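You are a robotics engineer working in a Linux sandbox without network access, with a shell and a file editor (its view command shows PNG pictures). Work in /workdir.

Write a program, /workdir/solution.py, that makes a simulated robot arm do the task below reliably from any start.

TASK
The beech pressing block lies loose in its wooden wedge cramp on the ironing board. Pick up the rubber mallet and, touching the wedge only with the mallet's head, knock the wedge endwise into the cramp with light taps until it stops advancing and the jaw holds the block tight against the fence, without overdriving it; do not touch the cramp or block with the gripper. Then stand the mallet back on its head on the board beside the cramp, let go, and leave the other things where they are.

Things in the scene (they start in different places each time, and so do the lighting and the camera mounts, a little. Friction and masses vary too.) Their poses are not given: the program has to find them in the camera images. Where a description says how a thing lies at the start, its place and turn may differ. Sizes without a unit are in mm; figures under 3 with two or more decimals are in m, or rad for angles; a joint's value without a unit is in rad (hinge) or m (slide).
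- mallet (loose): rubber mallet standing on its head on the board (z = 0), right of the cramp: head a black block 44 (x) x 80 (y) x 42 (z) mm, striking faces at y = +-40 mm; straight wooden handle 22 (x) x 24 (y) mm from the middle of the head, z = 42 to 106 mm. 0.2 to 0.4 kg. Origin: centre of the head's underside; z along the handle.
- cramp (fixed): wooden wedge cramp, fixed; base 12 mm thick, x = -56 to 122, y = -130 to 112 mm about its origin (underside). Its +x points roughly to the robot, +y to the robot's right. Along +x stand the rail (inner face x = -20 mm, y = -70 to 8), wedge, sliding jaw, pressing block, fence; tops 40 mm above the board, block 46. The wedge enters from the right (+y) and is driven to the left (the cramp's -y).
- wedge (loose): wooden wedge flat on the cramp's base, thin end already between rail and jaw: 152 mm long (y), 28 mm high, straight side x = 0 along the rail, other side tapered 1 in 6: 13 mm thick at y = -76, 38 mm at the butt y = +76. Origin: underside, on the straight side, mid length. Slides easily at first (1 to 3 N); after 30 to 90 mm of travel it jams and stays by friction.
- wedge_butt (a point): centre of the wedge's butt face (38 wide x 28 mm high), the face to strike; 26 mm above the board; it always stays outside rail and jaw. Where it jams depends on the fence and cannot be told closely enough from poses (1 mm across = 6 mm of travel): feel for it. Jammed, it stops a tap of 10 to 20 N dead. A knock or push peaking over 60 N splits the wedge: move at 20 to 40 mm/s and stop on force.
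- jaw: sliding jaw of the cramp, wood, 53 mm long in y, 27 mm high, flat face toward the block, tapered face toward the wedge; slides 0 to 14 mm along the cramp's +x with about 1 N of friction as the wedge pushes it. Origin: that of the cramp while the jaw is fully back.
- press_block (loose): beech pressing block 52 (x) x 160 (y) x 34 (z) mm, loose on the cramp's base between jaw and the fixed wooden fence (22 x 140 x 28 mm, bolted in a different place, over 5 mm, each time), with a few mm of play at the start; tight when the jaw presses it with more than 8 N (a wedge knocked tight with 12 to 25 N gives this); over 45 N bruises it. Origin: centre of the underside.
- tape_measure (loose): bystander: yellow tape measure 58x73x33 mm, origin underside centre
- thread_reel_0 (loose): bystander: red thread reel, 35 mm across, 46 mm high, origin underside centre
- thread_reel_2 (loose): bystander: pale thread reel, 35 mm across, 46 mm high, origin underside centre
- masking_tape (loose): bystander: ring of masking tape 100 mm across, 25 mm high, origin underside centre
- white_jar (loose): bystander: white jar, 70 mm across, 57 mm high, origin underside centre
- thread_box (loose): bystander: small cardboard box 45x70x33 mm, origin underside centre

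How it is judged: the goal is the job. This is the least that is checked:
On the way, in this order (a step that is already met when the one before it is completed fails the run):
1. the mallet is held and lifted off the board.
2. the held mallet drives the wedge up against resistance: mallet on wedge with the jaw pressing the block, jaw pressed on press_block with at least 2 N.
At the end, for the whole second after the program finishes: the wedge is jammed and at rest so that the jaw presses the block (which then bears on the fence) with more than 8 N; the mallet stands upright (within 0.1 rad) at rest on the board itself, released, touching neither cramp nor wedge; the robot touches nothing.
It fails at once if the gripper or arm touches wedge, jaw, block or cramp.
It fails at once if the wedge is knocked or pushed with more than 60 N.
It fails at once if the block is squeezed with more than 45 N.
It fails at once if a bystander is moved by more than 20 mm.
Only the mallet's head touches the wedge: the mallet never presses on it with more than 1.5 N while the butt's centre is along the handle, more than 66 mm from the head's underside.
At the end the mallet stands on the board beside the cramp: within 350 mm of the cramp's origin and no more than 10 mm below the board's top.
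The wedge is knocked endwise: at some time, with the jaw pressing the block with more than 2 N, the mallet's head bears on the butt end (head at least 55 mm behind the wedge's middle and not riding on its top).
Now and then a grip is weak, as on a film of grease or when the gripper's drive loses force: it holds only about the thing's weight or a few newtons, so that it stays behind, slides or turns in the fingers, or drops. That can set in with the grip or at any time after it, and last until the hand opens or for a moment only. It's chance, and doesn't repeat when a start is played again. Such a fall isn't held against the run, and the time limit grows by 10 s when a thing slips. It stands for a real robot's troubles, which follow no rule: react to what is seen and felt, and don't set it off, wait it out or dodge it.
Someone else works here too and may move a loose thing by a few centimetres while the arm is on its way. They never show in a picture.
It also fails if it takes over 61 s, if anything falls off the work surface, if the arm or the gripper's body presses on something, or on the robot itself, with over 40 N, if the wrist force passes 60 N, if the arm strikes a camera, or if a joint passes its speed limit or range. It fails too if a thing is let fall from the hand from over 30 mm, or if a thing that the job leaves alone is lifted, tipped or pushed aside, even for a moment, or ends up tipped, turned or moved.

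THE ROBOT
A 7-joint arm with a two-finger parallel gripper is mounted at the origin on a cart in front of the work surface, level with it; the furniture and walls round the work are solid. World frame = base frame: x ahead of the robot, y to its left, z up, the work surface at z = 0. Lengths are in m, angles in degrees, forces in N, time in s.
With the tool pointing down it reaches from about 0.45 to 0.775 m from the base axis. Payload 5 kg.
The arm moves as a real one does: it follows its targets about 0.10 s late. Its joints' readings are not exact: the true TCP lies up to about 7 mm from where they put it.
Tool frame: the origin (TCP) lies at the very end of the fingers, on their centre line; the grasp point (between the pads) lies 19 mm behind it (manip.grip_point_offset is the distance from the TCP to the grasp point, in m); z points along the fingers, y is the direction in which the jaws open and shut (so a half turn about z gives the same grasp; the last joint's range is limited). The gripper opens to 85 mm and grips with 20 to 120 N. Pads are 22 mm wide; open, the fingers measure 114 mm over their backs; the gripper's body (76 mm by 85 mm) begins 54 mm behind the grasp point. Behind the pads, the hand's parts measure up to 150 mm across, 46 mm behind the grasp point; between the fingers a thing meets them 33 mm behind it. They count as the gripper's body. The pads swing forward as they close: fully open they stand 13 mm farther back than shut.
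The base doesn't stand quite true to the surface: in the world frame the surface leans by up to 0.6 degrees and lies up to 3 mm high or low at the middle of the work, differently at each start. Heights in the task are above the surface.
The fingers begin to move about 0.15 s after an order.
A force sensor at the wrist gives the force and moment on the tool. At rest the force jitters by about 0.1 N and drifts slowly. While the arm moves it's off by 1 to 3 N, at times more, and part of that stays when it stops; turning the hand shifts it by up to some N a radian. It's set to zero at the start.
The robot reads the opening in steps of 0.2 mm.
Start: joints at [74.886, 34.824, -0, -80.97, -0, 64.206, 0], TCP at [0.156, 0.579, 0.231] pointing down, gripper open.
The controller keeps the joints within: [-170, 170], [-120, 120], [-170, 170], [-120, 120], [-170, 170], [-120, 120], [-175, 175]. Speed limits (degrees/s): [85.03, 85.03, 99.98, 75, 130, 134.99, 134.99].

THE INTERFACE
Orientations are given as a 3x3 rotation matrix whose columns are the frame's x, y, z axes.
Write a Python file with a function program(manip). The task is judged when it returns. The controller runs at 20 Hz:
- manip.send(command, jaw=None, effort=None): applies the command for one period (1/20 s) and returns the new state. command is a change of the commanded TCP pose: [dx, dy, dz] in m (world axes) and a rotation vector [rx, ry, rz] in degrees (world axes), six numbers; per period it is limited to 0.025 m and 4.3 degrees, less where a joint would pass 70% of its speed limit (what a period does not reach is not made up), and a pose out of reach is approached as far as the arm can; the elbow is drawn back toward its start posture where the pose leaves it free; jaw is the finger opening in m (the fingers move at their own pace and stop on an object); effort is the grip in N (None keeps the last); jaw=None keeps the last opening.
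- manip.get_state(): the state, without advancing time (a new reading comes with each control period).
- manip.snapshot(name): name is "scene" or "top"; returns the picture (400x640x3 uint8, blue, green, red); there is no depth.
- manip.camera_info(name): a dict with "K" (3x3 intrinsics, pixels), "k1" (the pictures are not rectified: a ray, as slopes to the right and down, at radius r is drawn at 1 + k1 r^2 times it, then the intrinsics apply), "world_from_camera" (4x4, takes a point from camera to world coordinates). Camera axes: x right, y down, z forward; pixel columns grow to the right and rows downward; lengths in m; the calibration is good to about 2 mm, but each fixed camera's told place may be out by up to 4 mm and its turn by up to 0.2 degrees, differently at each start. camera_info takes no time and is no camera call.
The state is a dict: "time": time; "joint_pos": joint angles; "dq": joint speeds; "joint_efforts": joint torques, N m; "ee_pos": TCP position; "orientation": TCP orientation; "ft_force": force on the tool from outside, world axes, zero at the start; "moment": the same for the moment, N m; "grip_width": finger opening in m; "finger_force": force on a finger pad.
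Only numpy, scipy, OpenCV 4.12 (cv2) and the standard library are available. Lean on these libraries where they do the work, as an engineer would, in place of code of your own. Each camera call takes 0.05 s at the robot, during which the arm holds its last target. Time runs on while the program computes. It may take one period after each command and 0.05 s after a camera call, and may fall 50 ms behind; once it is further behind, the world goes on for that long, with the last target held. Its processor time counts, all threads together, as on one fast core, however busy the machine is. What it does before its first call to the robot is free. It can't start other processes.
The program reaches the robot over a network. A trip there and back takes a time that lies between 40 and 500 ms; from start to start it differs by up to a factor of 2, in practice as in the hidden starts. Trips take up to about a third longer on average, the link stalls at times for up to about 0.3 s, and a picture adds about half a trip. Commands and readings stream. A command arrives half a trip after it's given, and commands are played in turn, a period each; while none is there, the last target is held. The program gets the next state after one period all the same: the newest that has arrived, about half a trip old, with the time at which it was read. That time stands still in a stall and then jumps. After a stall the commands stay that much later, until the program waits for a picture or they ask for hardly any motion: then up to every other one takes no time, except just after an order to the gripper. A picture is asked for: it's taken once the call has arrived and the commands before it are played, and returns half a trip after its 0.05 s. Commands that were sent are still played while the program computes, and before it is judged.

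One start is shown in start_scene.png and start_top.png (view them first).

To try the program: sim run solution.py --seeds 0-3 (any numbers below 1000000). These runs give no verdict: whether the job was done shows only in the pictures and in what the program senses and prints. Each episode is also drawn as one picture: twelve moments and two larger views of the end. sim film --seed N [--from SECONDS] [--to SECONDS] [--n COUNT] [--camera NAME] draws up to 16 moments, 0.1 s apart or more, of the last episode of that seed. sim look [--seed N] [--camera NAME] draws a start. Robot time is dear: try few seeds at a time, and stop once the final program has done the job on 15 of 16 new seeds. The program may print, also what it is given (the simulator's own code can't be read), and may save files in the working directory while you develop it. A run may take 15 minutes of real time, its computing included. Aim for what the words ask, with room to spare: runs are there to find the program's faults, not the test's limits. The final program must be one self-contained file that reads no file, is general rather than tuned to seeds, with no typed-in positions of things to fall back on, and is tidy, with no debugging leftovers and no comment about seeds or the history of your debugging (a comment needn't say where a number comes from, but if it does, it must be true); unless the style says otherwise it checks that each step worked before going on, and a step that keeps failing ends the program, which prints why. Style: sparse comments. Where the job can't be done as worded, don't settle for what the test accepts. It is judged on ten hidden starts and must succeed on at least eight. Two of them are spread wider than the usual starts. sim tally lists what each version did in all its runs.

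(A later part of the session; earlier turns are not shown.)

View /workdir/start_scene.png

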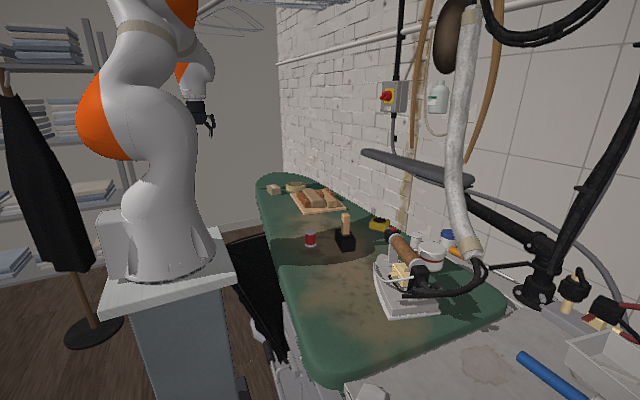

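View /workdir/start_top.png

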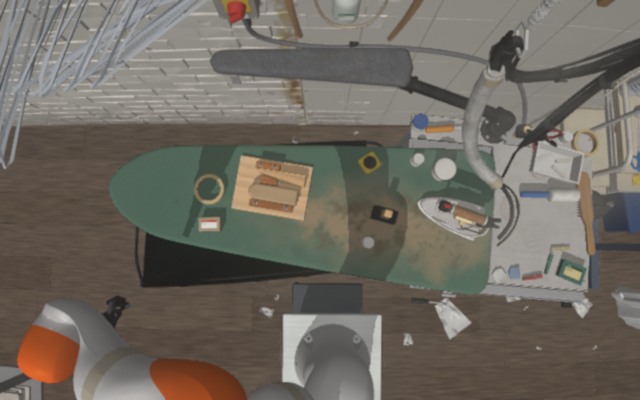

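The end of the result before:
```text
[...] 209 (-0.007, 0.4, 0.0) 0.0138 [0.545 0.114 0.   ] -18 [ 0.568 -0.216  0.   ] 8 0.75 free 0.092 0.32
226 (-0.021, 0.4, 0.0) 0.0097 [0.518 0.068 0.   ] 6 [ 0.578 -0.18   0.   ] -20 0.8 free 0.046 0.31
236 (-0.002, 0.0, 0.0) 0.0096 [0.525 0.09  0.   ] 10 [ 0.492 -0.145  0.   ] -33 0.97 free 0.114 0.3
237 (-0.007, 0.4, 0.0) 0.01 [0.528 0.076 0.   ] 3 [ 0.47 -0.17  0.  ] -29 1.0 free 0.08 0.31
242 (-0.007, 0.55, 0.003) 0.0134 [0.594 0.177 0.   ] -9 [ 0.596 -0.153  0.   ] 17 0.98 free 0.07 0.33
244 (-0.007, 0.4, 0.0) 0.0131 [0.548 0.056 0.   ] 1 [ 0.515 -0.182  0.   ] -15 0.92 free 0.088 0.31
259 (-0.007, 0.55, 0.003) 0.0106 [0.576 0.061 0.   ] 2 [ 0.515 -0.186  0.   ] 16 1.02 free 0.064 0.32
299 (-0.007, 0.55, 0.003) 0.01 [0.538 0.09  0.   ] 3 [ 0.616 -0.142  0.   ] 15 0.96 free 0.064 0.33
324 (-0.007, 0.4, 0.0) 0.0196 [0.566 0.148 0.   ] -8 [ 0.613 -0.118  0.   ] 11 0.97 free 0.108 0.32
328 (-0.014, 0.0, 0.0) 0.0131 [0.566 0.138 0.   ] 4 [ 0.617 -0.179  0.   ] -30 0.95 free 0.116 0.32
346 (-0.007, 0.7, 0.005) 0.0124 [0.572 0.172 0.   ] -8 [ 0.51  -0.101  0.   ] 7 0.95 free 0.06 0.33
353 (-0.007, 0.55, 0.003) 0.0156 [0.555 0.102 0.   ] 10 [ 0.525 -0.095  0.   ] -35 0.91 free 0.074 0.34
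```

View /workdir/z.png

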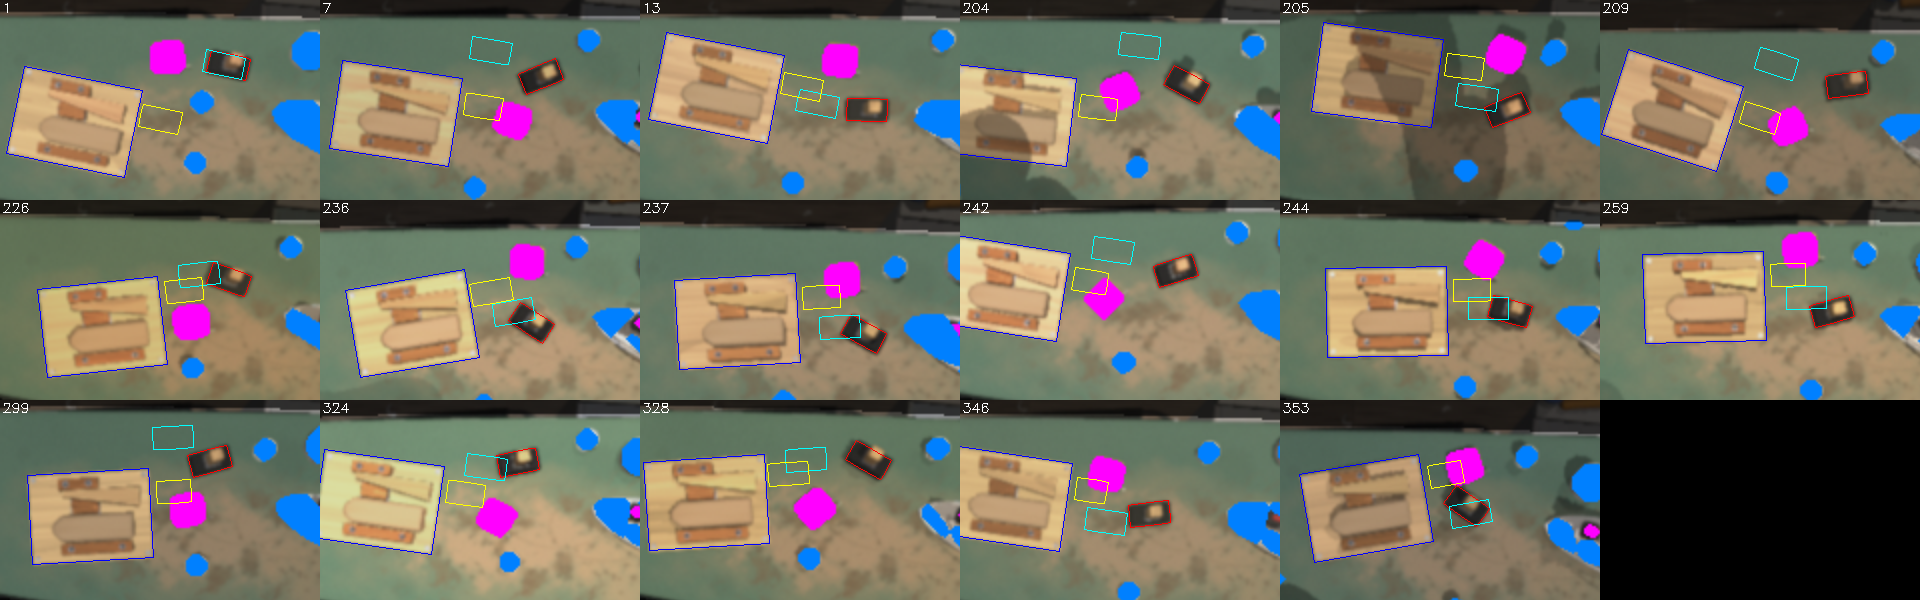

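```bash
cd /workdir; cat solution.py wrap.txt > dev.py;  sim run dev.py --seeds 215,209,346,267,216,296,328 | cut -c1-420 | sed -E 's/^    taps .*( [^ ]+ [^ ]+ [^ ]+ [^ ]+ [^ ]+)$/    taps ...\1/'; sim tally | tail -12
```

```text
seed 215: ran (40.59 s, 0.47 s of it while the program computed)
  peaks (forces smoothed over 0.04 s; joint_speed as a share of its limit): {'wrist_N': 21.21, 'joint_speed': 0.42}; upsets: ['mallet was moved 25 mm at 2.9 s']
  printed:
    logs/r220408_4252
    mallet [ 0.622 -0.171  0.   ] [ 0.  0. 11.] cramp [0.528 0.134 0.   ] eye [-4.   0.7 -0. ]
    3.5 s: the mallet has been moved
    mallet [ 0.607 -0.153  0.   ] [ 0.  0. 10.] cramp [0.528 0.134 0.   ] eye [-4.   0.7 -0. ]
    picked 11.9 eye [-3.8 -0.3 -0. ] width 22.9
    31.8 s: the wedge stops taps of 21 N after 31 taps, its butt at y = 31 mm
    39.0 s: the wedge is tight and the mallet stands beside the cramp
    looks 0.6:(2.5,-0.6)0.84 3.7:(-7.8,-0.5)0.91 8.1:(-0.6,0.4)0.93 9.4:(-0.6,0.4)0.88 11.9:(-0.1,0.3)1.01 13.5:(-0.1,0.3)1.01 14.8:(-0.0,-0.1)0.99 31.8:(0.0,-0.0)0.97 34.3:(-0.0,0.3)1.03 39.2:(-0.0,0.3)1.13
    taps ... 35.9/1.9 33.0/2.3 31.4/17.7 31.3/19.8 31.2/20.8
seed 209: ran (40.58 s, 0.32 s of it while the program computed)
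  peaks (forces smoothed over 0.04 s; joint_speed as a share of its limit): {'wrist_N': 22.62, 'joint_speed': 0.48}
  printed:
    logs/r220408_4254
    mallet [ 0.59  -0.202  0.   ] [0. 0. 8.] cramp [0.569 0.125 0.   ] eye [-0.8 -2.2 -0. ]
    picked 8.3 eye [-0.3 -5.7 -0. ] width 22.9
    31.2 s: the wedge stops taps of 22 N after 29 taps, its butt at y = 41 mm
    39.0 s: the wedge is tight and the mallet stands beside the cramp
    looks 0.6:(-0.6,-0.7)0.92 3.9:(0.2,-0.2)0.85 5.4:(0.2,-0.1)0.84 8.3:(0.5,-0.6)1.00 10.1:(1.5,-0.6)1.13 11.4:(1.5,-0.6)1.09 21.0:(1.6,-0.0)0.89 31.2:(1.6,0.1)0.86 33.9:(1.5,-0.1)0.90 39.2:(1.4,0.4)1.02
    taps ... 48.1/2.4 45.3/2.3 42.5/2.6 41.1/21.6 41.1/21.5
seed 346: ran (42.81 s, 0.47 s of it while the program computed)
  peaks (forces smoothed over 0.04 s; joint_speed as a share of its limit): {'wrist_N': 21.91, 'joint_speed': 0.47}; upsets: ['mallet was moved 34 mm at 2.4 s']
  printed:
    logs/r220408_4255
    mallet [ 0.505 -0.113  0.   ] [0. 0. 7.] cramp [0.567 0.16  0.   ] eye [-2.3 -0.3 -0. ]
    3.2 s: the mallet has been moved
    mallet [ 0.504 -0.147  0.   ] [0. 0. 7.] cramp [0.567 0.16  0.   ] eye [-2.3 -0.3 -0. ]
    picked 11.4 eye [-2.4  0.2  0. ] width 22.9
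    34.0 s: the wedge stops taps of 20 N after 30 taps, its butt at y = 37 mm
    41.3 s: the wedge is tight and the mallet stands beside the cramp
    looks 0.5:(1.0,-0.4)0.94 3.4:(6.2,4.5)0.87 7.4:(0.0,-0.2)0.85 9.0:(0.5,-0.2)0.90 11.4:(0.4,-0.0)0.95 13.6:(0.8,-0.0)0.98 14.8:(0.8,-0.3)1.01 30.5:(0.8,0.3)0.90 34.0:(0.8,0.3)0.90 36.5:(0.8,0.0)0.88 41.5:(0.7,0.4)0.78
    taps ... 43.5/2.5 40.7/2.9 38.4/3.0 36.9/20.3 36.9/20.0
seed 267: ran (38.09 s, 0.33 s of it while the program computed)
  peaks (forces smoothed over 0.04 s; joint_speed as a share of its limit): {'wrist_N': 25.01, 'joint_speed': 0.4}
  printed:
    logs/r220408_4253
    mallet [ 0.48  -0.112  0.   ] [  0.   0. -11.] cramp [0.475 0.114 0.   ] eye [ 1.7  4.  -0. ]
    picked 7.6 eye [ 0.2 -3.3 -0. ] width 22.9
    29.6 s: the wedge stops taps of 23 N after 34 taps, its butt at y = 26 mm
    36.6 s: the wedge is tight and the mallet stands beside the cramp
    looks 0.7:(0.6,1.4)1.11 3.7:(0.0,0.0)1.12 5.1:(-0.1,0.1)1.02 7.6:(-0.2,-0.0)0.92 8.8:(-0.2,-0.1)0.97 9.9:(-0.3,-0.3)0.79 29.6:(-0.1,-0.2)0.90 32.2:(-0.1,0.1)0.92 36.8:(-0.0,-0.2)1.08
    taps ... 31.1/2.1 28.2/2.2 26.2/12.8 25.5/24.0 25.6/23.5
seed 216: ran (40.16 s, 0.47 s of it while the program computed)
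  peaks (forces smoothed over 0.04 s; joint_speed as a share of its limit): {'wrist_N': 20.81, 'joint_speed': 0.47}; upsets: ['mallet was moved 17 mm at 2.6 s']
  printed:
    logs/r220451_4284
    mallet [ 0.506 -0.117  0.   ] [ 0.  0. 37.] cramp [0.621 0.198 0.   ] eye [-2.8 -2.1 -0. ]
    3.4 s: the mallet has been moved
    mallet [ 0.522 -0.109  0.   ] [ 0.  0. 37.] cramp [0.621 0.198 0.   ] eye [-2.8 -2.1 -0. ]
    picked 11.3 eye [-3.4 -1.3  0. ] width 22.9
    31.6 s: the wedge stops taps of 19 N after 31 taps, its butt at y = 30 mm
    38.6 s: the wedge is tight and the mallet stands beside the cramp
    looks 0.6:(0.7,-0.9)1.07 3.5:(2.3,-2.2)1.05 7.5:(0.1,-0.1)1.02 8.9:(0.0,-0.1)1.03 11.3:(0.2,-0.2)1.00 13.1:(0.4,-0.1)0.95 14.3:(0.5,-0.2)0.89 31.6:(0.3,0.0)0.93 34.1:(0.3,-0.0)0.97 38.8:(0.4,0.3)0.93
    taps ... 36.8/2.7 33.9/1.5 31.2/3.6 30.1/20.7 30.2/19.2
seed 296: ran (39.76 s, 0.46 s of it while the program computed)
  peaks (forces smoothed over 0.04 s; joint_speed as a share of its limit): {'wrist_N': 24.27, 'joint_speed': 0.42}; upsets: ['mallet was moved 16 mm at 3.0 s']
  printed:
    logs/r220455_4292
    mallet [ 0.555 -0.155  0.   ] [  0.   0. -12.] cramp [0.541 0.118 0.   ] eye [ 1.7 -0.6 -0. ]
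    3.4 s: the mallet has been moved
    mallet [ 0.557 -0.17   0.   ] [  0.   0. -14.] cramp [0.541 0.118 0.   ] eye [ 1.7 -0.6 -0. ]
    picked 12.1 eye [ 0.5 -5.4 -0. ] width 22.9
    30.7 s: the wedge stops taps of 22 N after 28 taps, its butt at y = 39 mm
    38.2 s: the wedge is tight and the mallet stands beside the cramp
    looks 0.6:(-1.0,0.1)0.90 3.8:(3.5,2.0)0.88 8.1:(0.2,0.0)0.87 9.5:(0.1,-0.1)0.85 12.1:(-0.2,-0.2)0.70 13.7:(0.3,-0.6)0.83 14.9:(0.1,-0.3)0.68 30.7:(0.6,-0.4)0.82 33.2:(0.3,-0.8)0.81 38.4:(0.0,-0.4)0.83
    taps ... 46.2/2.5 43.4/2.4 40.5/2.4 39.3/22.4 39.3/22.4
seed 328: ran (43.09 s, 0.47 s of it while the program computed)
  peaks (forces smoothed over 0.04 s; joint_speed as a share of its limit): {'wrist_N': 20.55, 'joint_speed': 0.42}; upsets: ['mallet was moved 34 mm at 3.0 s']
  printed:
    logs/r220458_4300
    mallet [ 0.605 -0.171  0.   ] [  0.   0. -29.] cramp [0.548 0.14  0.   ] eye [ 0.2  1.6 -0. ]
    3.5 s: the mallet has been moved
    mallet [ 0.573 -0.179  0.   ] [  0.   0. -28.] cramp [0.548 0.14  0.   ] eye [ 0.2  1.6 -0. ]
    picked 12.2 eye [-3.8 -5.9 -0. ] width 22.9
    35.1 s: the wedge stops taps of 20 N after 34 taps, its butt at y = 28 mm
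    41.6 s: the wedge is tight and the mallet stands beside the cramp
    looks 0.6:(0.5,0.4)0.97 3.8:(-5.9,3.1)0.91 8.1:(0.3,-0.1)0.89 9.7:(0.1,0.5)0.76 12.2:(0.2,0.1)0.85 13.8:(0.2,-0.0)0.96 15.0:(0.3,-0.1)0.95 18.8:(0.2,-0.3)0.95 35.1:(0.6,-0.5)0.94 37.6:(0.2,-0.1)0.95 41.8:(0.1,-0.5)1.08
    taps ... 32.2/2.4 29.3/1.7 28.2/15.2 27.8/20.0 27.8/20.4
seed 209 drawn, picture: /workdir/pics/film_45_209.png
seed 215 drawn, picture: /workdir/pics/film_45_215.png
seed 216 drawn, picture: /workdir/pics/film_45_216.png
seed 267 drawn, picture: /workdir/pics/film_45_267.png
seed 296 drawn, picture: /workdir/pics/film_45_296.png
seed 328 drawn, picture: /workdir/pics/film_45_328.png
seed 346 drawn, picture: /workdir/pics/film_45_346.png
7 run
version 4, dev.py: 1 runs, on seeds 1; peak wrist force 20 N, highest fall 0 mm, largest shift of a thing to be left alone 0 mm
version 5, dev.py: 4 runs, on seeds 201,204-205,226; peak wrist force 24 N, highest fall 0 mm, largest shift of a thing to be left alone 0 mm
version 6, dev.py: 8 runs, on seeds 20-27; peak wrist force 25 N, highest fall 0 mm, largest shift of a thing to be left alone 0 mm
version 7, inj_a.py: 1 runs, on seeds 25; peak wrist force 24 N, highest fall 0 mm, largest shift of a thing to be left alone 0 mm
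version 8, inj_b.py: 1 runs, on seeds 21; peak wrist force 22 N, highest fall 4 mm, largest shift of a thing to be left alone 0 mm
version 9, inj_c.py: 1 runs, on seeds 22; peak wrist force 20 N, highest fall 2 mm, largest shift of a thing to be left alone 0 mm
version 10, inj_d.py: 1 runs, on seeds 26; peak wrist force 19 N, highest fall 46 mm, largest shift of a thing to be left alone 0 mm
version 11, inj_e.py: 1 runs, on seeds 4; peak wrist force 21 N, highest fall 30 mm, largest shift of a thing to be left alone 0 mm
version 12, inj_f.py: 1 runs, on seeds 204; peak wrist force 22 N, highest fall 0 mm, largest shift of a thing to be left alone 0 mm
version 13, inj_g.py: 1 runs, on seeds 23; peak wrist force 23 N, highest fall 53 mm, largest shift of a thing to be left alone 0 mm
version 14, dev.py: 7 runs, on seeds 209,215-216,267,296,328,346; peak wrist force 25 N, highest fall 0 mm, largest shift of a thing to be left alone 0 mm
The program as it stands hasn't run.
```

```bash
cd /workdir; cat solution.py; awk 'length>120' solution.py
```

View /workdir/pics/film_45_346.png

```text
"""Tap the wedge of a wedge cramp tight with a rubber mallet, then stand the mallet back.

Lengths are in m, angles in rad, forces in N. Things are placed where the top camera sees
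them; Job.eye_offset leads from the arm's readings to those places.
"""
import cv2
import numpy as np
from scipy import ndimage, optimize
from scipy.spatial.transform import Rotation

PERIOD = 0.05
UP = np.array([0.0, 0.0, 1.0])
TOOL_DOWN = np.diag([1.0, -1.0, -1.0])

BASE_CENTRE = np.array([0.033, -0.009, 0.0])
BASE_HALF = np.array([0.089, 0.121])
BASE_TOP = 0.012
BASE_END = 0.112
RAIL_END = 0.008
WEDGE_TOP = 0.040
HEAD_HALF = np.array([0.022, 0.040])
TAPE_HEIGHT, TALL_HEIGHT = 0.033, 0.052

GRIP_HEIGHT = 0.066         # TCP above the head's underside
GRIP_FIRM, GRIP_LIGHT = 100.0, 20.0
JAW_OPEN = 0.085
EMPTY = 0.017               # fingers closer than this have lost the handle
HOVER_HEIGHT = 0.150
CARRY_HEIGHT = 0.070
STRIKE_HEIGHT = 0.022
LANE_START = BASE_END + 0.006

# How the head meets the wedge: x in the cramp's frame, lean that raises its tail, extra height.
# The plain stance runs a little to the rail's side, clear of the block; the others avoid bystanders.
PLAIN = (-0.007, 0.0, 0.0)
STANCES = [(x, lean, extra) for x in (-0.007, -0.002, -0.014, -0.021)
           for lean, extra in ((0.0, 0.0), (0.4, 0.0), (0.55, 0.003), (0.7, 0.005))]

TAP_SPEED = 0.030
TAP_BACK = 0.004
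ARM_STIFFNESS = 13000.0     # N/m along the lane, between commanded and measured TCP
TAP_STIFFNESS = 8000.0      # N/m along the lane, between commanded TCP and a jammed wedge
FORCE_TIGHT, FORCE_AIM, FORCE_MOST = 18.5, 22.0, 26.0

SEEN = 0.5                  # least score of an outline that is the mallet
ATTEMPTS = 6


class Retry(Exception):
    """The mallet is not where it should be: let go of it, look again and start over."""


class Failure(Exception):
    """The job cannot go on."""


def rot_z(angle):
    c, s = np.cos(angle), np.sin(angle)
    return np.array([[c, -s, 0], [s, c, 0], [0, 0, 1]])


def turn(rotvec):
    return Rotation.from_rotvec(rotvec).as_matrix()


def grid(xs, ys, z=0.0):
    x, y = np.meshgrid(xs, ys, indexing="ij")
    return np.dstack([x, y, np.full_like(x, z)])


def box(hx, hy, z0, z1):
    return np.array([[x, y, z] for x in (-hx, hx) for y in (-hy, hy) for z in (z0, z1)])


HEAD = box(0.021, 0.039, 0.001, 0.041)
HANDLE = box(0.0105, 0.0115, 0.045, 0.105)
FOOTPRINT = grid(np.linspace(-1, 1, 5) * HEAD_HALF[0], np.linspace(-1, 1, 9) * HEAD_HALF[1]).reshape(-1, 3)
CELL = 0.004
MAP = grid(np.arange(0.24, 0.82, CELL), np.arange(-0.62, 0.56, CELL))


def minimise(cost, starts, steps):
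    """Nelder-Mead search from each start, with first steps as given; returns the best place and its cost."""
    n = len(steps)
    options = dict(initial_simplex=np.eye(n + 1, n, -1), xatol=0.05, fatol=1e-3, maxfev=80 * n)
    fits = []
    for start in starts:
        found = optimize.minimize(lambda u: cost(start + u * steps), np.zeros(n), method="Nelder-Mead",
                                  options=options)
        fits.append((start + found.x * steps, found.fun))
    return min(fits, key=lambda fit: fit[1])


def rectangle_distance(points, half):
    return (np.abs(points[..., :2]) - half).max(-1)


def rectangle_candidates(layer, half, yaws, where, count):
    """The (x, y, yaw) at which a map layer is most clearly higher inside a rectangle than round it."""
    band = 0.013
    n = int((np.hypot(*half) + band) / CELL) + 1
    span = np.arange(-n, n + 1) * CELL
    responses = []
    for yaw in yaws:
        d = rectangle_distance(grid(span, span) @ rot_z(yaw), half)
        inner, outer = (d < 0) & (d > -band), (d > 0) & (d < band)
        responses.append(cv2.filter2D(layer, -1, (inner / inner.sum() - outer / outer.sum()).astype(np.float32)))
    peak = np.where(distance_map(~where) > 0.7 * half.min(), np.max(responses, 0), -np.inf)
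    yaw = yaws[np.argmax(responses, 0)]
    cells = np.argwhere(peak == ndimage.maximum_filter(peak, 9))
    return [[*MAP[i, j, :2], yaw[i, j]] for i, j in sorted(cells, key=lambda c: -peak[tuple(c)])[:count]]


def outline(uv, per_side):
    """Points along the convex outline of uv, their outward normals and their shares of its length."""
    corners = cv2.convexHull(uv.astype(np.float32))[:, 0].astype(float)
    sides = np.roll(corners, -1, 0) - corners
    lengths = np.linalg.norm(sides, axis=1)
    points = corners[:, None] + sides[:, None] * ((np.arange(per_side) + 0.5) / per_side)[:, None]
    normals = sides[:, ::-1] * [1, -1] / lengths[:, None]
    shares = lengths / lengths.sum() / per_side
    return points.reshape(-1, 2), np.repeat(normals, per_side, 0), np.repeat(shares, per_side)


def pixels(layer, uv):
    flat = uv.reshape(len(uv), -1, 2).astype(np.float32)
    values = cv2.remap(layer, flat, None, cv2.INTER_LINEAR, borderMode=cv2.BORDER_REPLICATE)
    return values.reshape(uv.shape[:-1] + layer.shape[2:])


class Camera:
    def __init__(self, manip, name):
        self.manip, self.name = manip, name
        info = manip.camera_info(name)
        self.K, self.k1 = np.array(info["K"]), info["k1"]
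        self.pose = np.array(info["world_from_camera"])
        self.shift = np.zeros(2)

    def look(self):
        self.image = self.manip.snapshot(self.name).astype(np.float32)
        # The rubber is both dark and colourless, which tells it from shadows on the board.
        blue, green, red = cv2.split(self.image)
        self.value = 2.2 * np.maximum(green, red) - 1.2 * np.minimum(blue, red)
        self.warmth = red - blue

    def project(self, points):
        ray = (points - self.pose[:3, 3]) @ self.pose[:3, :3]
        slope = ray[..., :2] / ray[..., 2:]
        slope = slope * (1 + self.k1 * (slope ** 2).sum(-1, keepdims=True))
        return slope * np.diag(self.K)[:2] + self.K[:2, 2] + self.shift

    def sample(self, layer, points):
        return pixels(layer, self.project(points))

    def across(self, layer, corners, shifts, per_side):
        """Mean of a layer just inside and just outside a box's outline, for each pixel shift."""
        points, normals, shares = outline(self.project(corners), per_side)
        uv = points[:, None] + normals[:, None] * np.array([-1.5, -0.6, 0.6, 1.5])[:, None]
        v = pixels(layer, uv + np.reshape(shifts, (-1, 1, 1, 2)))
        return (v[..., 0] + v[..., 1]) / 2, (v[..., 2] + v[..., 3]) / 2, shares

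    def scores(self, pos, rot, shifts):
        inside, outside, shares = self.across(self.value, HEAD @ rot.T + pos, shifts, 10)
        contrast = np.tanh(3.5 * (outside - inside) / (outside + inside + 20))
        head = (contrast * np.clip((175 - inside) / 60, 0, 1)) @ shares
        inside, outside, shares = self.across(self.warmth, HANDLE @ rot.T + pos, shifts, 6)
        return head + 0.4 * np.tanh((inside - outside) / 60) @ shares

    def score(self, pos, rot):
        """How well the picture shows the mallet in this pose: about 1 at best, 0 if not at all."""
        return self.scores(pos, rot, (0, 0))[0]

    def offset(self, pos, rot, reach=14.0):
        """Pixel shift from this pose's outline to the mallet in the picture, and the score there."""
        span = np.arange(-reach, reach + 0.1, 1.0)
        shifts = grid(span, span)[..., :2].reshape(-1, 2)
        start = shifts[np.argmax(self.scores(pos, rot, shifts) - 0.004 * np.linalg.norm(shifts, axis=1))]
        shift, cost = minimise(lambda s: -self.scores(pos, rot, s)[0], [start], [0.5, 0.5])
        return shift, -cost


def find_cramp(top, board):
    """Origin and orientation of the cramp, from the outline of its base."""
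    red = np.log(top.image[..., 2] + 10)
    yaws = np.pi + np.radians(np.arange(-45, 46, 3))
    starts = rectangle_candidates(top.sample(red, MAP + BASE_TOP * UP), BASE_HALF, yaws, board, 4)
    normals = np.repeat([[-1, 0], [1, 0], [0, -1], [0, 1]], 40, 0)
    edge = (normals + normals[:, ::-1] * np.tile(np.linspace(-0.9, 0.9, 40), 4)[:, None]) * BASE_HALF
    band = edge[:, None] + normals[:, None] * np.array([-0.004, -0.002, 0.002, 0.004])[:, None]

    def cost(q):
        v = top.sample(red, band @ rot_z(q[2]).T[:2] + [q[0], q[1], BASE_TOP])
        return -np.tanh(v @ [1, 1, -1, -1] / 0.8).mean()

    (x, y, yaw), least = minimise(cost, starts, [0.003, 0.003, 0.02])
    if -least < 0.35:
        raise Failure("the cramp is not to be seen")
    return np.array([x, y, 0]) - rot_z(yaw) @ BASE_CENTRE, rot_z(yaw)


def find_board(top):
    """Map of the board: the convex hull of its green cover."""
    blue, green, red = top.sample(top.image, MAP).transpose(2, 0, 1)
    labels, _ = ndimage.label(ndimage.binary_opening((green > 1.08 * red) & (green > blue) & (green > 35)))
    sizes = np.bincount(labels.ravel())
    cover = (sizes[labels] > 400) & (labels > 0)
    if not cover.any():
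        raise Failure("the board is not to be seen")
    hull = cv2.convexHull(cv2.findNonZero(cover.astype(np.uint8)))
    return cv2.fillConvexPoly(np.zeros(cover.shape, np.uint8), hull, 1) > 0


def find_bystanders(top, where):
    """Maps of the yellow tape measure and of the taller things, whose tops are white."""
    colour = top.sample(top.image, MAP + 0.038 * UP)
    blue, _, red = colour.transpose(2, 0, 1)
    around = cv2.medianBlur(blue.astype(np.uint8), 41)
    white = (blue > 1.5 * around) & (colour.min(2) > 0.76 * colour.max(2))
    yellow = (blue < 0.52 * red) & (red > 50)
    maps = []
    for mask in (ndimage.binary_closing(yellow & where, iterations=2), ndimage.binary_opening(white & where)):
        filled = np.zeros(mask.shape, np.uint8)
        for contour in cv2.findContours(mask.astype(np.uint8), cv2.RETR_EXTERNAL, cv2.CHAIN_APPROX_SIMPLE)[0]:
            if cv2.contourArea(contour) > 10:
                cv2.fillConvexPoly(filled, cv2.convexHull(contour), 1)
        maps.append(ndimage.binary_dilation(filled))
    return maps


def find_mallet(top, board):
    """Position and yaw of the mallet, taken to stand on the board."""
    value = top.sample(top.value, MAP + 0.03 * UP)
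    darkness = np.clip(0.8 - value / np.median(value[board]), 0, 0.45) * (distance_map(~board) > 0.015)
    yaws = np.radians(np.arange(-90, 90, 12))
    span = np.arange(-0.016, 0.017, 0.004)
    starts = []
    for x, y, _ in rectangle_candidates(darkness, HEAD_HALF, yaws, board, 6):
        centre = np.array([x, y, 0])
        places = grid(span, span).reshape(-1, 3) + centre
        shifts = top.project(places) - top.project(centre)
        scores = np.array([top.scores(centre, rot_z(yaw), shifts) for yaw in yaws])
        k, i = np.unravel_index(scores.argmax(), scores.shape)
        starts.append([*places[i, :2], yaws[k]])
    (x, y, yaw), least = minimise(lambda q: -top.score([q[0], q[1], 0], rot_z(q[2])), starts, [0.003, 0.003, 0.08])
    if -least < SEEN:
        raise Failure("the mallet is not to be seen")
    return np.array([x, y, 0]), yaw


def distance_map(mask):
    return CELL * ndimage.distance_transform_edt(~mask) if mask.any() else np.ones(mask.shape)


def map_values(layer, points):
    cells = (points[..., :2] - MAP[0, 0, :2]) / CELL
    return ndimage.map_coordinates(layer, np.moveaxis(cells, -1, 0), order=1)


class Arm:
    def __init__(self, manip):
        self.manip = manip
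        self.state = manip.get_state()
        self.pos = np.array(self.state["ee_pos"])
        self.rot = np.array(self.state["orientation"])

    @property
    def force(self):
        return np.array(self.state["ft_force"])

    def step(self, pos, rot, jaw=None, effort=None):
        rotvec = Rotation.from_matrix(rot @ self.rot.T).as_rotvec(degrees=True)
        self.state = self.manip.send(np.r_[pos - self.pos, rotvec], jaw=jaw, effort=effort)
        self.pos, self.rot = pos, rot

    def hold(self, periods=1, jaw=None, effort=None):
        for _ in range(periods):
            self.step(self.pos, self.rot, jaw, effort)

    def wait_for(self, condition, seconds):
        for _ in range(int(seconds / PERIOD)):
            if condition():
                return True
            self.hold()
        return False

    def move(self, pos, rot=None, speed=0.2, arc=False):
        """Smooth move, straight or round the base; backs off on a collision or a drop."""
        start, start_rot, force, width = self.pos, self.rot, self.force, self.state["grip_width"]
        rotvec = Rotation.from_matrix((self.rot if rot is None else rot) @ start_rot.T).as_rotvec()
        swing = np.arctan2(pos[1], pos[0]) - np.arctan2(start[1], start[0]) if arc else 0.0
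        shift = rot_z(-swing) @ pos - start
        length = np.hypot(np.linalg.norm(shift), swing * max(np.hypot(*start[:2]), np.hypot(*pos[:2])))
        seconds = max(length / speed, np.hypot(*rotvec[:2]) / 0.45, abs(rotvec[2]) / 0.9, abs(swing) / 0.85)
        pace = np.convolve(np.ones(int(seconds / PERIOD) + 1), np.hanning(10)[1:-1])
        for u in np.cumsum(pace) / pace.sum():
            self.step(rot_z(u * swing) @ (start + u * shift), turn(u * rotvec) @ start_rot)
            if np.linalg.norm(self.force) > np.linalg.norm(force) + 20:
                self.back_off(start)
                raise Retry("the hand ran into something")
            if width > EMPTY > self.state["grip_width"]:
                self.back_off(self.state["ee_pos"] + UP)
                raise Retry("the mallet has left the hand")

    def back_off(self, towards):
        way = towards - self.state["ee_pos"]
        target = self.state["ee_pos"] + way * min(1, 0.01 / max(np.linalg.norm(way), 1e-6))
        for pos in np.linspace(self.pos, target, int(np.linalg.norm(target - self.pos) / 0.015) + 2)[1:]:
            self.step(pos, self.rot)
        self.hold(12)

    def has_arrived(self, within):
        twist = Rotation.from_matrix(self.state["orientation"] @ self.rot.T).magnitude()
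        return np.linalg.norm(self.state["ee_pos"] - self.pos) < within and twist < 10 * within

    def settle(self):
        if self.wait_for(lambda: self.has_arrived(0.0008), 1.5) or self.has_arrived(0.002):
            return
        # The controller has cut the move short: go on from where the arm is.
        pos, rot = self.pos, self.rot
        self.pos, self.rot = np.array(self.state["ee_pos"]), np.array(self.state["orientation"])
        self.move(pos, rot, 0.1)
        if not self.wait_for(lambda: self.has_arrived(0.003), 1.5):
            raise Failure("the arm does not reach its target")

    def open(self):
        self.hold(jaw=JAW_OPEN)
        if not self.wait_for(lambda: self.state["grip_width"] > 0.07, 3.0):
            raise Failure("the gripper does not open")


class Job:
    def __init__(self, manip):
        self.arm = Arm(manip)
        self.top, self.scene = Camera(manip, "top"), Camera(manip, "scene")
        self.holding = False
        self.sag = 0.0
        self.tight = False
        self.reached = LANE_START    # least y that the striking face has reached, in the cramp's frame

    def run(self):
        self.first_survey()
        for attempt in range(ATTEMPTS):
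            try:
                if attempt:
                    self.recover()
                    if self.tight and self.stands_beside_cramp():
                        return
                self.pick_up()
                if not self.tight:
                    self.drive_wedge()
                self.put_back()
                return
            except Retry as why:
                print(f"{self.arm.state['time']:.1f} s: {why}")
        raise Failure(f"no success in {ATTEMPTS} attempts")

    # Looking

    def first_survey(self):
        top, scene = self.top, self.scene
        top.look()
        scene.look()
        self.board = find_board(top)
        self.origin, self.axes = find_cramp(top, self.board)
        pos, yaw = find_mallet(top, self.board)
        rot = rot_z(yaw)
        shift, score = scene.offset(pos, rot, 5.0)
        if score < SEEN:
            raise Failure("the scene camera does not show the mallet")
        # The hand aims midway between the places that the two cameras give.
        moved = scene.project(pos + 0.02 * UP + 0.001 * np.eye(3)[:2]) - scene.project(pos + 0.02 * UP)
        apart = 0.001 * np.linalg.solve(moved.T, shift)
        self.eye_offset = -0.5 * np.r_[np.clip(apart, -0.008, 0.008), 0]
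        scene.shift = shift
        self.note_mallet(pos, rot)

    def survey(self):
        top, scene = self.top, self.scene
        top.look()
        scene.look()
        pos, yaw = find_mallet(top, self.board)
        rot = rot_z(yaw)
        if self.base_distance(pos, rot) < 0.005 or scene.score(pos, rot) < SEEN:
            # It may stand on the cramp's base or lean on its edge.
            def cost(q):
                tilted = turn(q[3:]) @ rot
                return 0.3 * (q[3] ** 2 + q[4] ** 2) - top.score(q[:3], tilted) - scene.score(q[:3], tilted)

            starts = [[*pos[:2], z, 0, 0, 0] for z in (0.003, BASE_TOP)]
            q, least = minimise(cost, starts, [0.003] * 3 + [0.1] * 3)
            pos, rot = q[:3], turn(q[3:]) @ rot
            if -least < 2.5 * SEEN or rot[2, 2] < np.cos(0.5):
                raise Failure("the mallet no longer stands on its head")
        self.note_mallet(pos, rot)

    def note_mallet(self, pos, rot):
        self.mallet = pos, rot if rot[0, 0] > 0 else rot @ rot_z(np.pi)
        on_mallet = rectangle_distance((MAP - pos) @ rot, HEAD_HALF) < 0.004
        on_cramp = rectangle_distance(self.in_cramp(MAP) - BASE_CENTRE, BASE_HALF) < 0.006
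        low, tall = find_bystanders(self.top, self.board & ~on_mallet & ~on_cramp)
        self.bystanders = [(distance_map(low), TAPE_HEIGHT), (distance_map(tall), TALL_HEIGHT)]
        self.to_anything = distance_map(~self.board | low | tall | on_cramp)

    def clearance(self, pos, rot):
        """Least distance from the head's underside to a bystander."""
        points = FOOTPRINT @ rot.T + pos
        return min(np.hypot(map_values(distance, points), np.maximum(points[:, 2] - height, 0)).min()
                   for distance, height in self.bystanders)

    def in_cramp(self, points):
        return (points - self.origin) @ self.axes

    def base_distance(self, pos, rot):
        return rectangle_distance(self.in_cramp(FOOTPRINT @ rot.T + pos) - BASE_CENTRE, BASE_HALF).min()

    def stands_beside_cramp(self):
        pos, rot = self.mallet
        return (rot[2, 2] > np.cos(0.05) and abs(pos[2]) < 0.004 and self.base_distance(pos, rot) > 0.008
                and np.linalg.norm(pos - self.origin) < 0.32)

    def check_standing(self, tolerance, complaint):
        self.arm.hold(3)
        self.scene.look()
        shift, score = self.scene.offset(*self.mallet)
        if score < SEEN or np.linalg.norm(shift) > tolerance:
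            raise Retry(complaint)

    def check_fingers(self):
        state = self.arm.state
        if state["grip_width"] < EMPTY:
            raise Retry("the mallet has left the hand")
        if abs(state["grip_width"] - self.width) > 0.003:
            raise Retry("the mallet has turned in the fingers")

    def look_at_hand(self):
        """How far the mallet has slid down in the fingers, and whether it sits as it was picked up."""
        self.arm.settle()
        self.scene.look()
        self.arm.hold()
        pos, rot = self.held_pose()
        shift, score = self.scene.offset(pos, rot)
        if score < SEEN:
            return 0.0, False
        down = (self.scene.project(pos - 0.001 * UP) - self.scene.project(pos))[1] / 0.001
        sag = shift[1] / down
        return sag, -0.008 < sag < 0.005 and abs(shift[0]) < 2.3

    def check_grip(self):
        self.sag, in_place = self.look_at_hand()
        self.check_fingers()
        if not in_place:
            raise Retry("the mallet has slipped in the fingers")

    # Handling the mallet

    def held_pose(self):
        rot = self.arm.rot @ TOOL_DOWN
        return self.arm.pos + self.eye_offset - GRIP_HEIGHT * rot[:, 2], rot

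    def carry(self, pos, rot, speed=0.2):
        self.arm.move(pos - self.eye_offset + GRIP_HEIGHT * rot[:, 2], rot @ TOOL_DOWN, speed)

    def pick_up(self):
        arm = self.arm
        pos, rot = self.mallet
        arm.move(pos - self.eye_offset + HOVER_HEIGHT * rot[:, 2], rot @ TOOL_DOWN, 0.42, arc=True)
        self.check_standing(1.3, "the mallet has been moved")
        self.carry(pos, rot, 0.15)
        arm.settle()
        self.check_standing(1.6, "the mallet has been moved")

        # A light grip lets the handle line up between the pads without loading the board.
        arm.hold(jaw=0.0, effort=GRIP_LIGHT)
        self.holding = True
        arm.wait_for(lambda: arm.state["grip_width"] < 0.03, 2.5)
        arm.hold(3)
        arm.hold(5, effort=GRIP_FIRM)
        self.scene.look()
        arm.hold()
        self.width = arm.state["grip_width"]
        if not 0.019 < self.width < 0.028:
            raise Retry("the handle is not square between the pads")
        slides = np.arange(-0.016, 0.0161, 0.0005)
        slide = max(slides, key=lambda s: self.scene.score(pos + s * rot[:, 1], rot))
        self.eye_offset = self.eye_offset + slide * rot[:, 1] * [1, 1, 0]

        self.lift()
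        self.check_grip()

    def lift(self):
        pos, rot = self.held_pose()
        self.carry(np.r_[pos[:2], CARRY_HEIGHT], rot, 0.15)

    def set_down(self, support):
        """Lower the mallet until it bears on what is below, and let go."""
        arm = self.arm
        pos, rot = self.held_pose()
        near = support + 0.004 + max(1.15 * self.sag, 0)
        if pos[2] > near:
            self.carry(np.r_[pos[:2], near], rot, 0.12)
        arm.settle()
        unloaded = arm.force[2]
        for _ in range(120):
            if arm.force[2] - unloaded > 1.5 or self.held_pose()[0][2] < near - 0.011:
                break
            # The readings come late and the board is hard: never get far ahead of the last one.
            z = min(arm.pos[2], max(arm.pos[2] - 0.00015, arm.state["ee_pos"][2] - 0.00055))
            arm.step(np.r_[arm.pos[:2], z], arm.rot)
        arm.step(np.r_[arm.pos[:2], arm.state["ee_pos"][2]], arm.rot)
        self.let_go()

    def let_go(self):
        self.arm.open()
        self.holding = False

    def rise(self):
        self.arm.move(np.r_[self.arm.pos[:2], max(self.arm.pos[2], HOVER_HEIGHT + 0.015)], speed=0.2)

    def resting_place(self):
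        """The nearest roomy place on the board, off the end of the cramp."""
        rot = self.axes @ rot_z(np.pi)
        places = grid(np.arange(-0.15, 0.18, 0.005), np.arange(0.16, 0.31, 0.005)).reshape(-1, 3)
        places = places[np.linalg.norm(places, axis=1) < 0.31] @ self.axes.T + self.origin
        room = map_values(self.to_anything, places[:, None] + FOOTPRINT @ rot.T).min(1)
        room[np.abs(np.linalg.norm(places, axis=1) - 0.59) > 0.13] = 0
        best = np.argmax(np.minimum(room, 0.035) - 0.05 * np.linalg.norm(places - self.origin, axis=1))
        if room[best] < 0.01:
            raise Failure("there is no room for the mallet beside the cramp")
        return places[best], rot

    def put_back(self):
        pos, rot = self.resting_place()
        self.carry(pos + CARRY_HEIGHT * UP, rot)
        self.check_grip()
        self.set_down(0.0)
        self.mallet = pos, rot
        self.rise()
        self.check_standing(2.8, "the mallet does not stand where it was put")

    def recover(self):
        """Put the mallet down if it is still in the hand, swing the arm out of view and look again."""
        arm = self.arm
        if self.holding:
            self.sag, _ = self.look_at_hand()
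        if self.holding and arm.state["grip_width"] > EMPTY:
            pos, rot = self.held_pose()
            if rot[2, 2] < np.cos(0.3) or self.clearance(pos * [1, 1, 0], rot) < 0.006:
                self.lift()
                pos, rot = self.resting_place()
                self.carry(pos + CARRY_HEIGHT * UP, rot)
            self.set_down(BASE_TOP if self.base_distance(pos, rot) < 0.01 else 0.0)
        self.let_go()
        self.rise()
        azimuth = np.arctan2(arm.pos[1], arm.pos[0])
        aside = rot_z(max(azimuth + 0.55, 0.45))
        arm.move(aside @ [0.58, 0, arm.pos[2]], aside @ TOOL_DOWN, 0.42, arc=True)
        self.survey()

    # Driving the wedge

    def strike_pose(self, face, stance, above=0.0):
        """Mallet pose in which its face passes through y = face at the height of the wedge's top."""
        x, lean, extra = stance
        rot = self.axes @ turn([lean, 0, 0])
        edge = self.origin + self.axes @ [x, face, WEDGE_TOP + above]
        return edge - rot @ [0, -HEAD_HALF[1], WEDGE_TOP - STRIKE_HEIGHT - extra], rot @ rot_z(np.pi)

    def choose_stance(self, face):
        def merit(stance):
            room = min(self.clearance(*self.strike_pose(face, stance)), 0.009)
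            return room - 0.003 * stance[1] - 0.05 * abs(stance[0] - PLAIN[0])

        return max(STANCES, key=merit)

    def tap(self, face, stance):
        """One stroke to y = face and back; returns the least y, the peak force and the weight lost."""
        arm, along = self.arm, self.axes[:, 1]
        pos, rot = self.strike_pose(face, stance)
        end = pos - self.eye_offset + GRIP_HEIGHT * rot[:, 2]
        rest = end + TAP_BACK * along
        stroke = np.linspace(arm.pos, end, int(np.ceil(np.linalg.norm(end - arm.pos) / (TAP_SPEED * PERIOD))) + 1)
        path = [*stroke[1:], end, end, (end + rest) / 2, rest]
        samples, advancing = [], False
        for k in range(len(path) + 30):
            arm.step(path[min(k, len(path) - 1)], arm.rot)
            y = face + (arm.state["ee_pos"] - end) @ along
            advancing = advancing or bool(samples) and y < samples[-1][0] - 0.0002
            if not advancing:
                samples.clear()
            samples.append((y, *(arm.force - self.unloaded) @ self.axes[:, 1:]))
            if k >= len(path) - 1 and advancing and y > min(samples)[0] + 0.0003:
                break
        ys, pushes, lifts = np.transpose(samples)
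        return ys.min(), pushes.max(), lifts.min()

    def drive_wedge(self):
        arm = self.arm
        face = min(LANE_START, self.reached + 0.022)
        stance = self.choose_stance(face)
        if self.clearance(*self.strike_pose(face, stance)) < 0.002:
            raise Failure("a bystander leaves no room for the mallet behind the wedge")
        self.carry(*self.strike_pose(face, stance, CARRY_HEIGHT - STRIKE_HEIGHT))
        self.check_grip()
        self.carry(*self.strike_pose(face, stance), 0.1)
        self.check_grip()
        self.unloaded = arm.force

        force, firm_at = 0.0, None
        for taps in range(1, 70):
            # The jam comes abruptly and the readings late, so each stroke is cut to a length
            # that stays light even if the wedge stops dead.
            aim = FORCE_MOST if force < 7 else FORCE_AIM
            y, force, weight_lost = self.tap(face - force / ARM_STIFFNESS - (aim - force) / TAP_STIFFNESS, stance)
            face = y
            self.reached = min(self.reached, y)
            self.check_fingers()
            if weight_lost > 1.2:
                self.check_grip()
                self.unloaded[2] = arm.force[2]
            if y < RAIL_END - 0.005:
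                self.check_grip()
                raise Failure("the wedge has gone in all the way without jamming")
            if force > FORCE_TIGHT:
                if firm_at is not None and firm_at - y < 0.0005:
                    break
                firm_at = y
            if stance != PLAIN and self.clearance(*self.strike_pose(y + 0.008, PLAIN)) > 0.009:
                self.carry(*self.strike_pose(y + 0.008, stance), 0.1)
                stance = PLAIN
                self.carry(*self.strike_pose(y + 0.008, stance), 0.1)
                self.check_grip()
                self.unloaded, face, force, firm_at = arm.force, y + 0.004, 0.0, None
        else:
            raise Failure("the wedge does not come tight")

        self.check_grip()
        if y > BASE_END - 0.02:
            raise Retry("the mallet is stopped short of where the wedge can jam")
        self.tight = True
        print(f"{arm.state['time']:.1f} s: the wedge stops taps of {force:.0f} N after {taps} taps, "
              f"its butt at y = {1000 * y:.0f} mm")
        self.carry(*self.strike_pose(y + 0.008, stance), 0.1)
        self.lift()


def program(manip):
    job = Job(manip)
    try:
        job.run()
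        print(f"{job.arm.state['time']:.1f} s: the wedge is tight and the mallet stands beside the cramp")
    except Failure as why:
        print(f"gave up: {why}")
```

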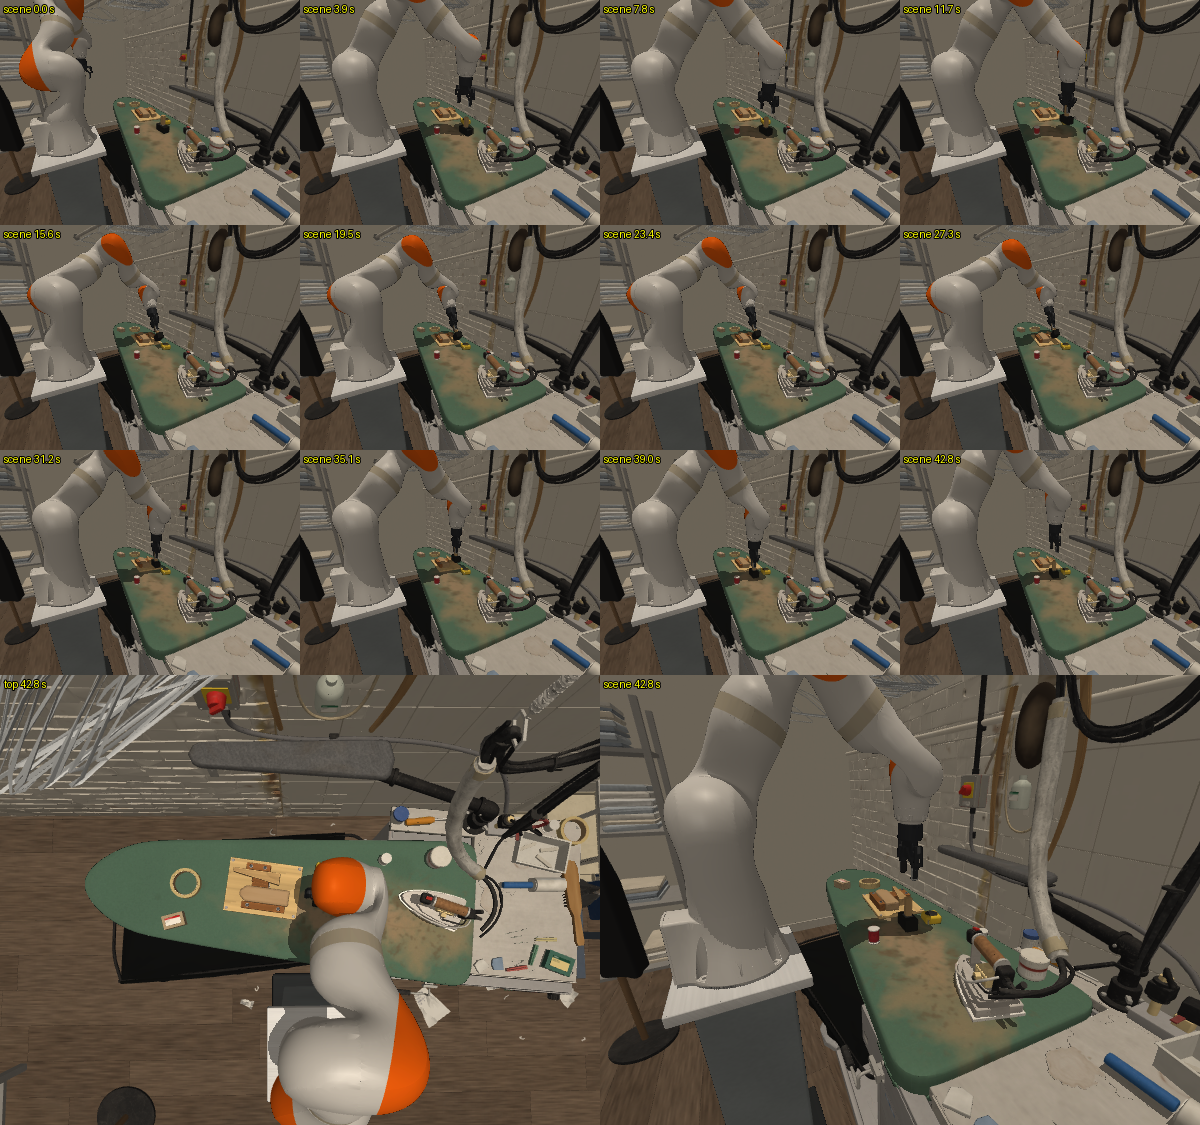

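```bash
cd /workdir; python3 - <<'E'
exec(open('ed.py').read())
rep('''            if stance != PLAIN and self.clearance(*self.strike_pose(y + 0.008, PLAIN)) > 0.009:
                self.carry(*self.strike_pose(y + 0.008, stance), 0.1)
                stance = PLAIN
''','''            better = PLAIN if stance == PLAIN else self.choose_stance(y + 0.008)
            comes_upright = stance[1] > 0 and better[1] == 0
            if comes_upright or (better == PLAIN and stance != PLAIN):
                self.carry(*self.strike_pose(y + 0.008, stance), 0.1)
                stance = better
''')
rep("            return 0.0, False\n","            return UNSEEN_SAG, False\n")
rep("HOVER_HEIGHT = 0.150\n","UNSEEN_SAG = 0.012          # slip allowed for when the held mallet cannot be made out\nHOVER_HEIGHT = 0.150\n")
rep("    # Looking\n\n","");rep("    # Handling the mallet\n\n","");rep("    # Driving the wedge\n\n","")
save()
E
sim run solution.py --seeds 226,259; sim run solution.py --seeds 1000-1007
```

```text
seed 226: ran (46.35 s, 0.4 s of it while the program computed)
  peaks (forces smoothed over 0.04 s; joint_speed as a share of its limit): {'wrist_N': 21.4, 'joint_speed': 0.43}; upsets: ['mallet was moved 32 mm at 2.8 s']
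  printed:
    3.4 s: the mallet has been moved
    37.2 s: the wedge stops taps of 22 N after 35 taps, its butt at y = 28 mm
    44.9 s: the wedge is tight and the mallet stands beside the cramp
seed 259: ran (42.6 s, 0.31 s of it while the program computed)
  peaks (forces smoothed over 0.04 s; joint_speed as a share of its limit): {'wrist_N': 19.23, 'joint_speed': 0.43}
  printed:
    33.6 s: the wedge stops taps of 20 N after 31 taps, its butt at y = 39 mm
    41.0 s: the wedge is tight and the mallet stands beside the cramp
seed 226 drawn, picture: /workdir/pics/film_47_226.png
seed 259 drawn, picture: /workdir/pics/film_47_259.png
2 run
seed 1000: ran (41.97 s, 0.43 s of it while the program computed)
  peaks (forces smoothed over 0.04 s; joint_speed as a share of its limit): {'wrist_N': 22.58, 'joint_speed': 0.48}; upsets: ['mallet was moved 30 mm at 2.4 s']
  printed:
    3.2 s: the mallet has been moved
    33.2 s: the wedge stops taps of 21 N after 32 taps, its butt at y = 32 mm
    40.4 s: the wedge is tight and the mallet stands beside the cramp
seed 1001: ran (40.52 s, 0.42 s of it while the program computed)
  peaks (forces smoothed over 0.04 s; joint_speed as a share of its limit): {'wrist_N': 18.29, 'joint_speed': 0.41}; upsets: ['mallet was moved 31 mm at 3.2 s']
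  printed:
    3.5 s: the mallet has been moved
    31.4 s: the wedge stops taps of 19 N after 26 taps, its butt at y = 46 mm
    38.9 s: the wedge is tight and the mallet stands beside the cramp
seed 1002: ran (33.78 s, 0.27 s of it while the program computed)
  peaks (forces smoothed over 0.04 s; joint_speed as a share of its limit): {'wrist_N': 25.76, 'joint_speed': 0.4}
  printed:
    25.2 s: the wedge stops taps of 23 N after 28 taps, its butt at y = 39 mm
    32.3 s: the wedge is tight and the mallet stands beside the cramp
seed 1003: ran (46.53 s, 0.43 s of it while the program computed)
  peaks (forces smoothed over 0.04 s; joint_speed as a share of its limit): {'wrist_N': 18.97, 'joint_speed': 0.41}; upsets: ['mallet was moved 34 mm at 2.8 s']
  printed:
    3.5 s: the mallet has been moved
    37.5 s: the wedge stops taps of 20 N after 34 taps, its butt at y = 28 mm
    44.9 s: the wedge is tight and the mallet stands beside the cramp
seed 1004: ran (41.47 s, 0.41 s of it while the program computed)
  peaks (forces smoothed over 0.04 s; joint_speed as a share of its limit): {'wrist_N': 20.76, 'joint_speed': 0.45}; upsets: ['mallet was moved 32 mm at 2.7 s']
  printed:
    3.3 s: the mallet has been moved
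    32.6 s: the wedge stops taps of 20 N after 33 taps, its butt at y = 28 mm
    39.9 s: the wedge is tight and the mallet stands beside the cramp
seed 1005: ran (38.02 s, 0.28 s of it while the program computed)
  peaks (forces smoothed over 0.04 s; joint_speed as a share of its limit): {'wrist_N': 22.88, 'joint_speed': 0.42}
  printed:
    29.1 s: the wedge stops taps of 20 N after 33 taps, its butt at y = 23 mm
    36.5 s: the wedge is tight and the mallet stands beside the cramp
seed 1006: ran (42.88 s, 0.32 s of it while the program computed)
  peaks (forces smoothed over 0.04 s; joint_speed as a share of its limit): {'wrist_N': 20.49, 'joint_speed': 0.44}; upsets: ['mallet was moved 27 mm at 2.9 s']
  printed:
    3.3 s: the mallet has been moved
    34.0 s: the wedge stops taps of 20 N after 33 taps, its butt at y = 27 mm
    41.3 s: the wedge is tight and the mallet stands beside the cramp
seed 1007: ran (43.43 s, 0.39 s of it while the program computed)
  peaks (forces smoothed over 0.04 s; joint_speed as a share of its limit): {'wrist_N': 21.21, 'joint_speed': 0.43}; upsets: ['mallet was moved 19 mm at 2.8 s']
  printed:
    3.5 s: the mallet has been moved
    34.3 s: the wedge stops taps of 21 N after 31 taps, its butt at y = 34 mm
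    41.8 s: the wedge is tight and the mallet stands beside the cramp
seed 1000 drawn, picture: /workdir/pics/film_55_1000.png
seed 1001 drawn, picture: /workdir/pics/film_55_1001.png
seed 1002 drawn, picture: /workdir/pics/film_55_1002.png
seed 1003 drawn, picture: /workdir/pics/film_55_1003.png
seed 1004 drawn, picture: /workdir/pics/film_55_1004.png
seed 1005 drawn, picture: /workdir/pics/film_55_1005.png
seed 1006 drawn, picture: /workdir/pics/film_55_1006.png
seed 1007 drawn, picture: /workdir/pics/film_55_1007.png
8 run
```

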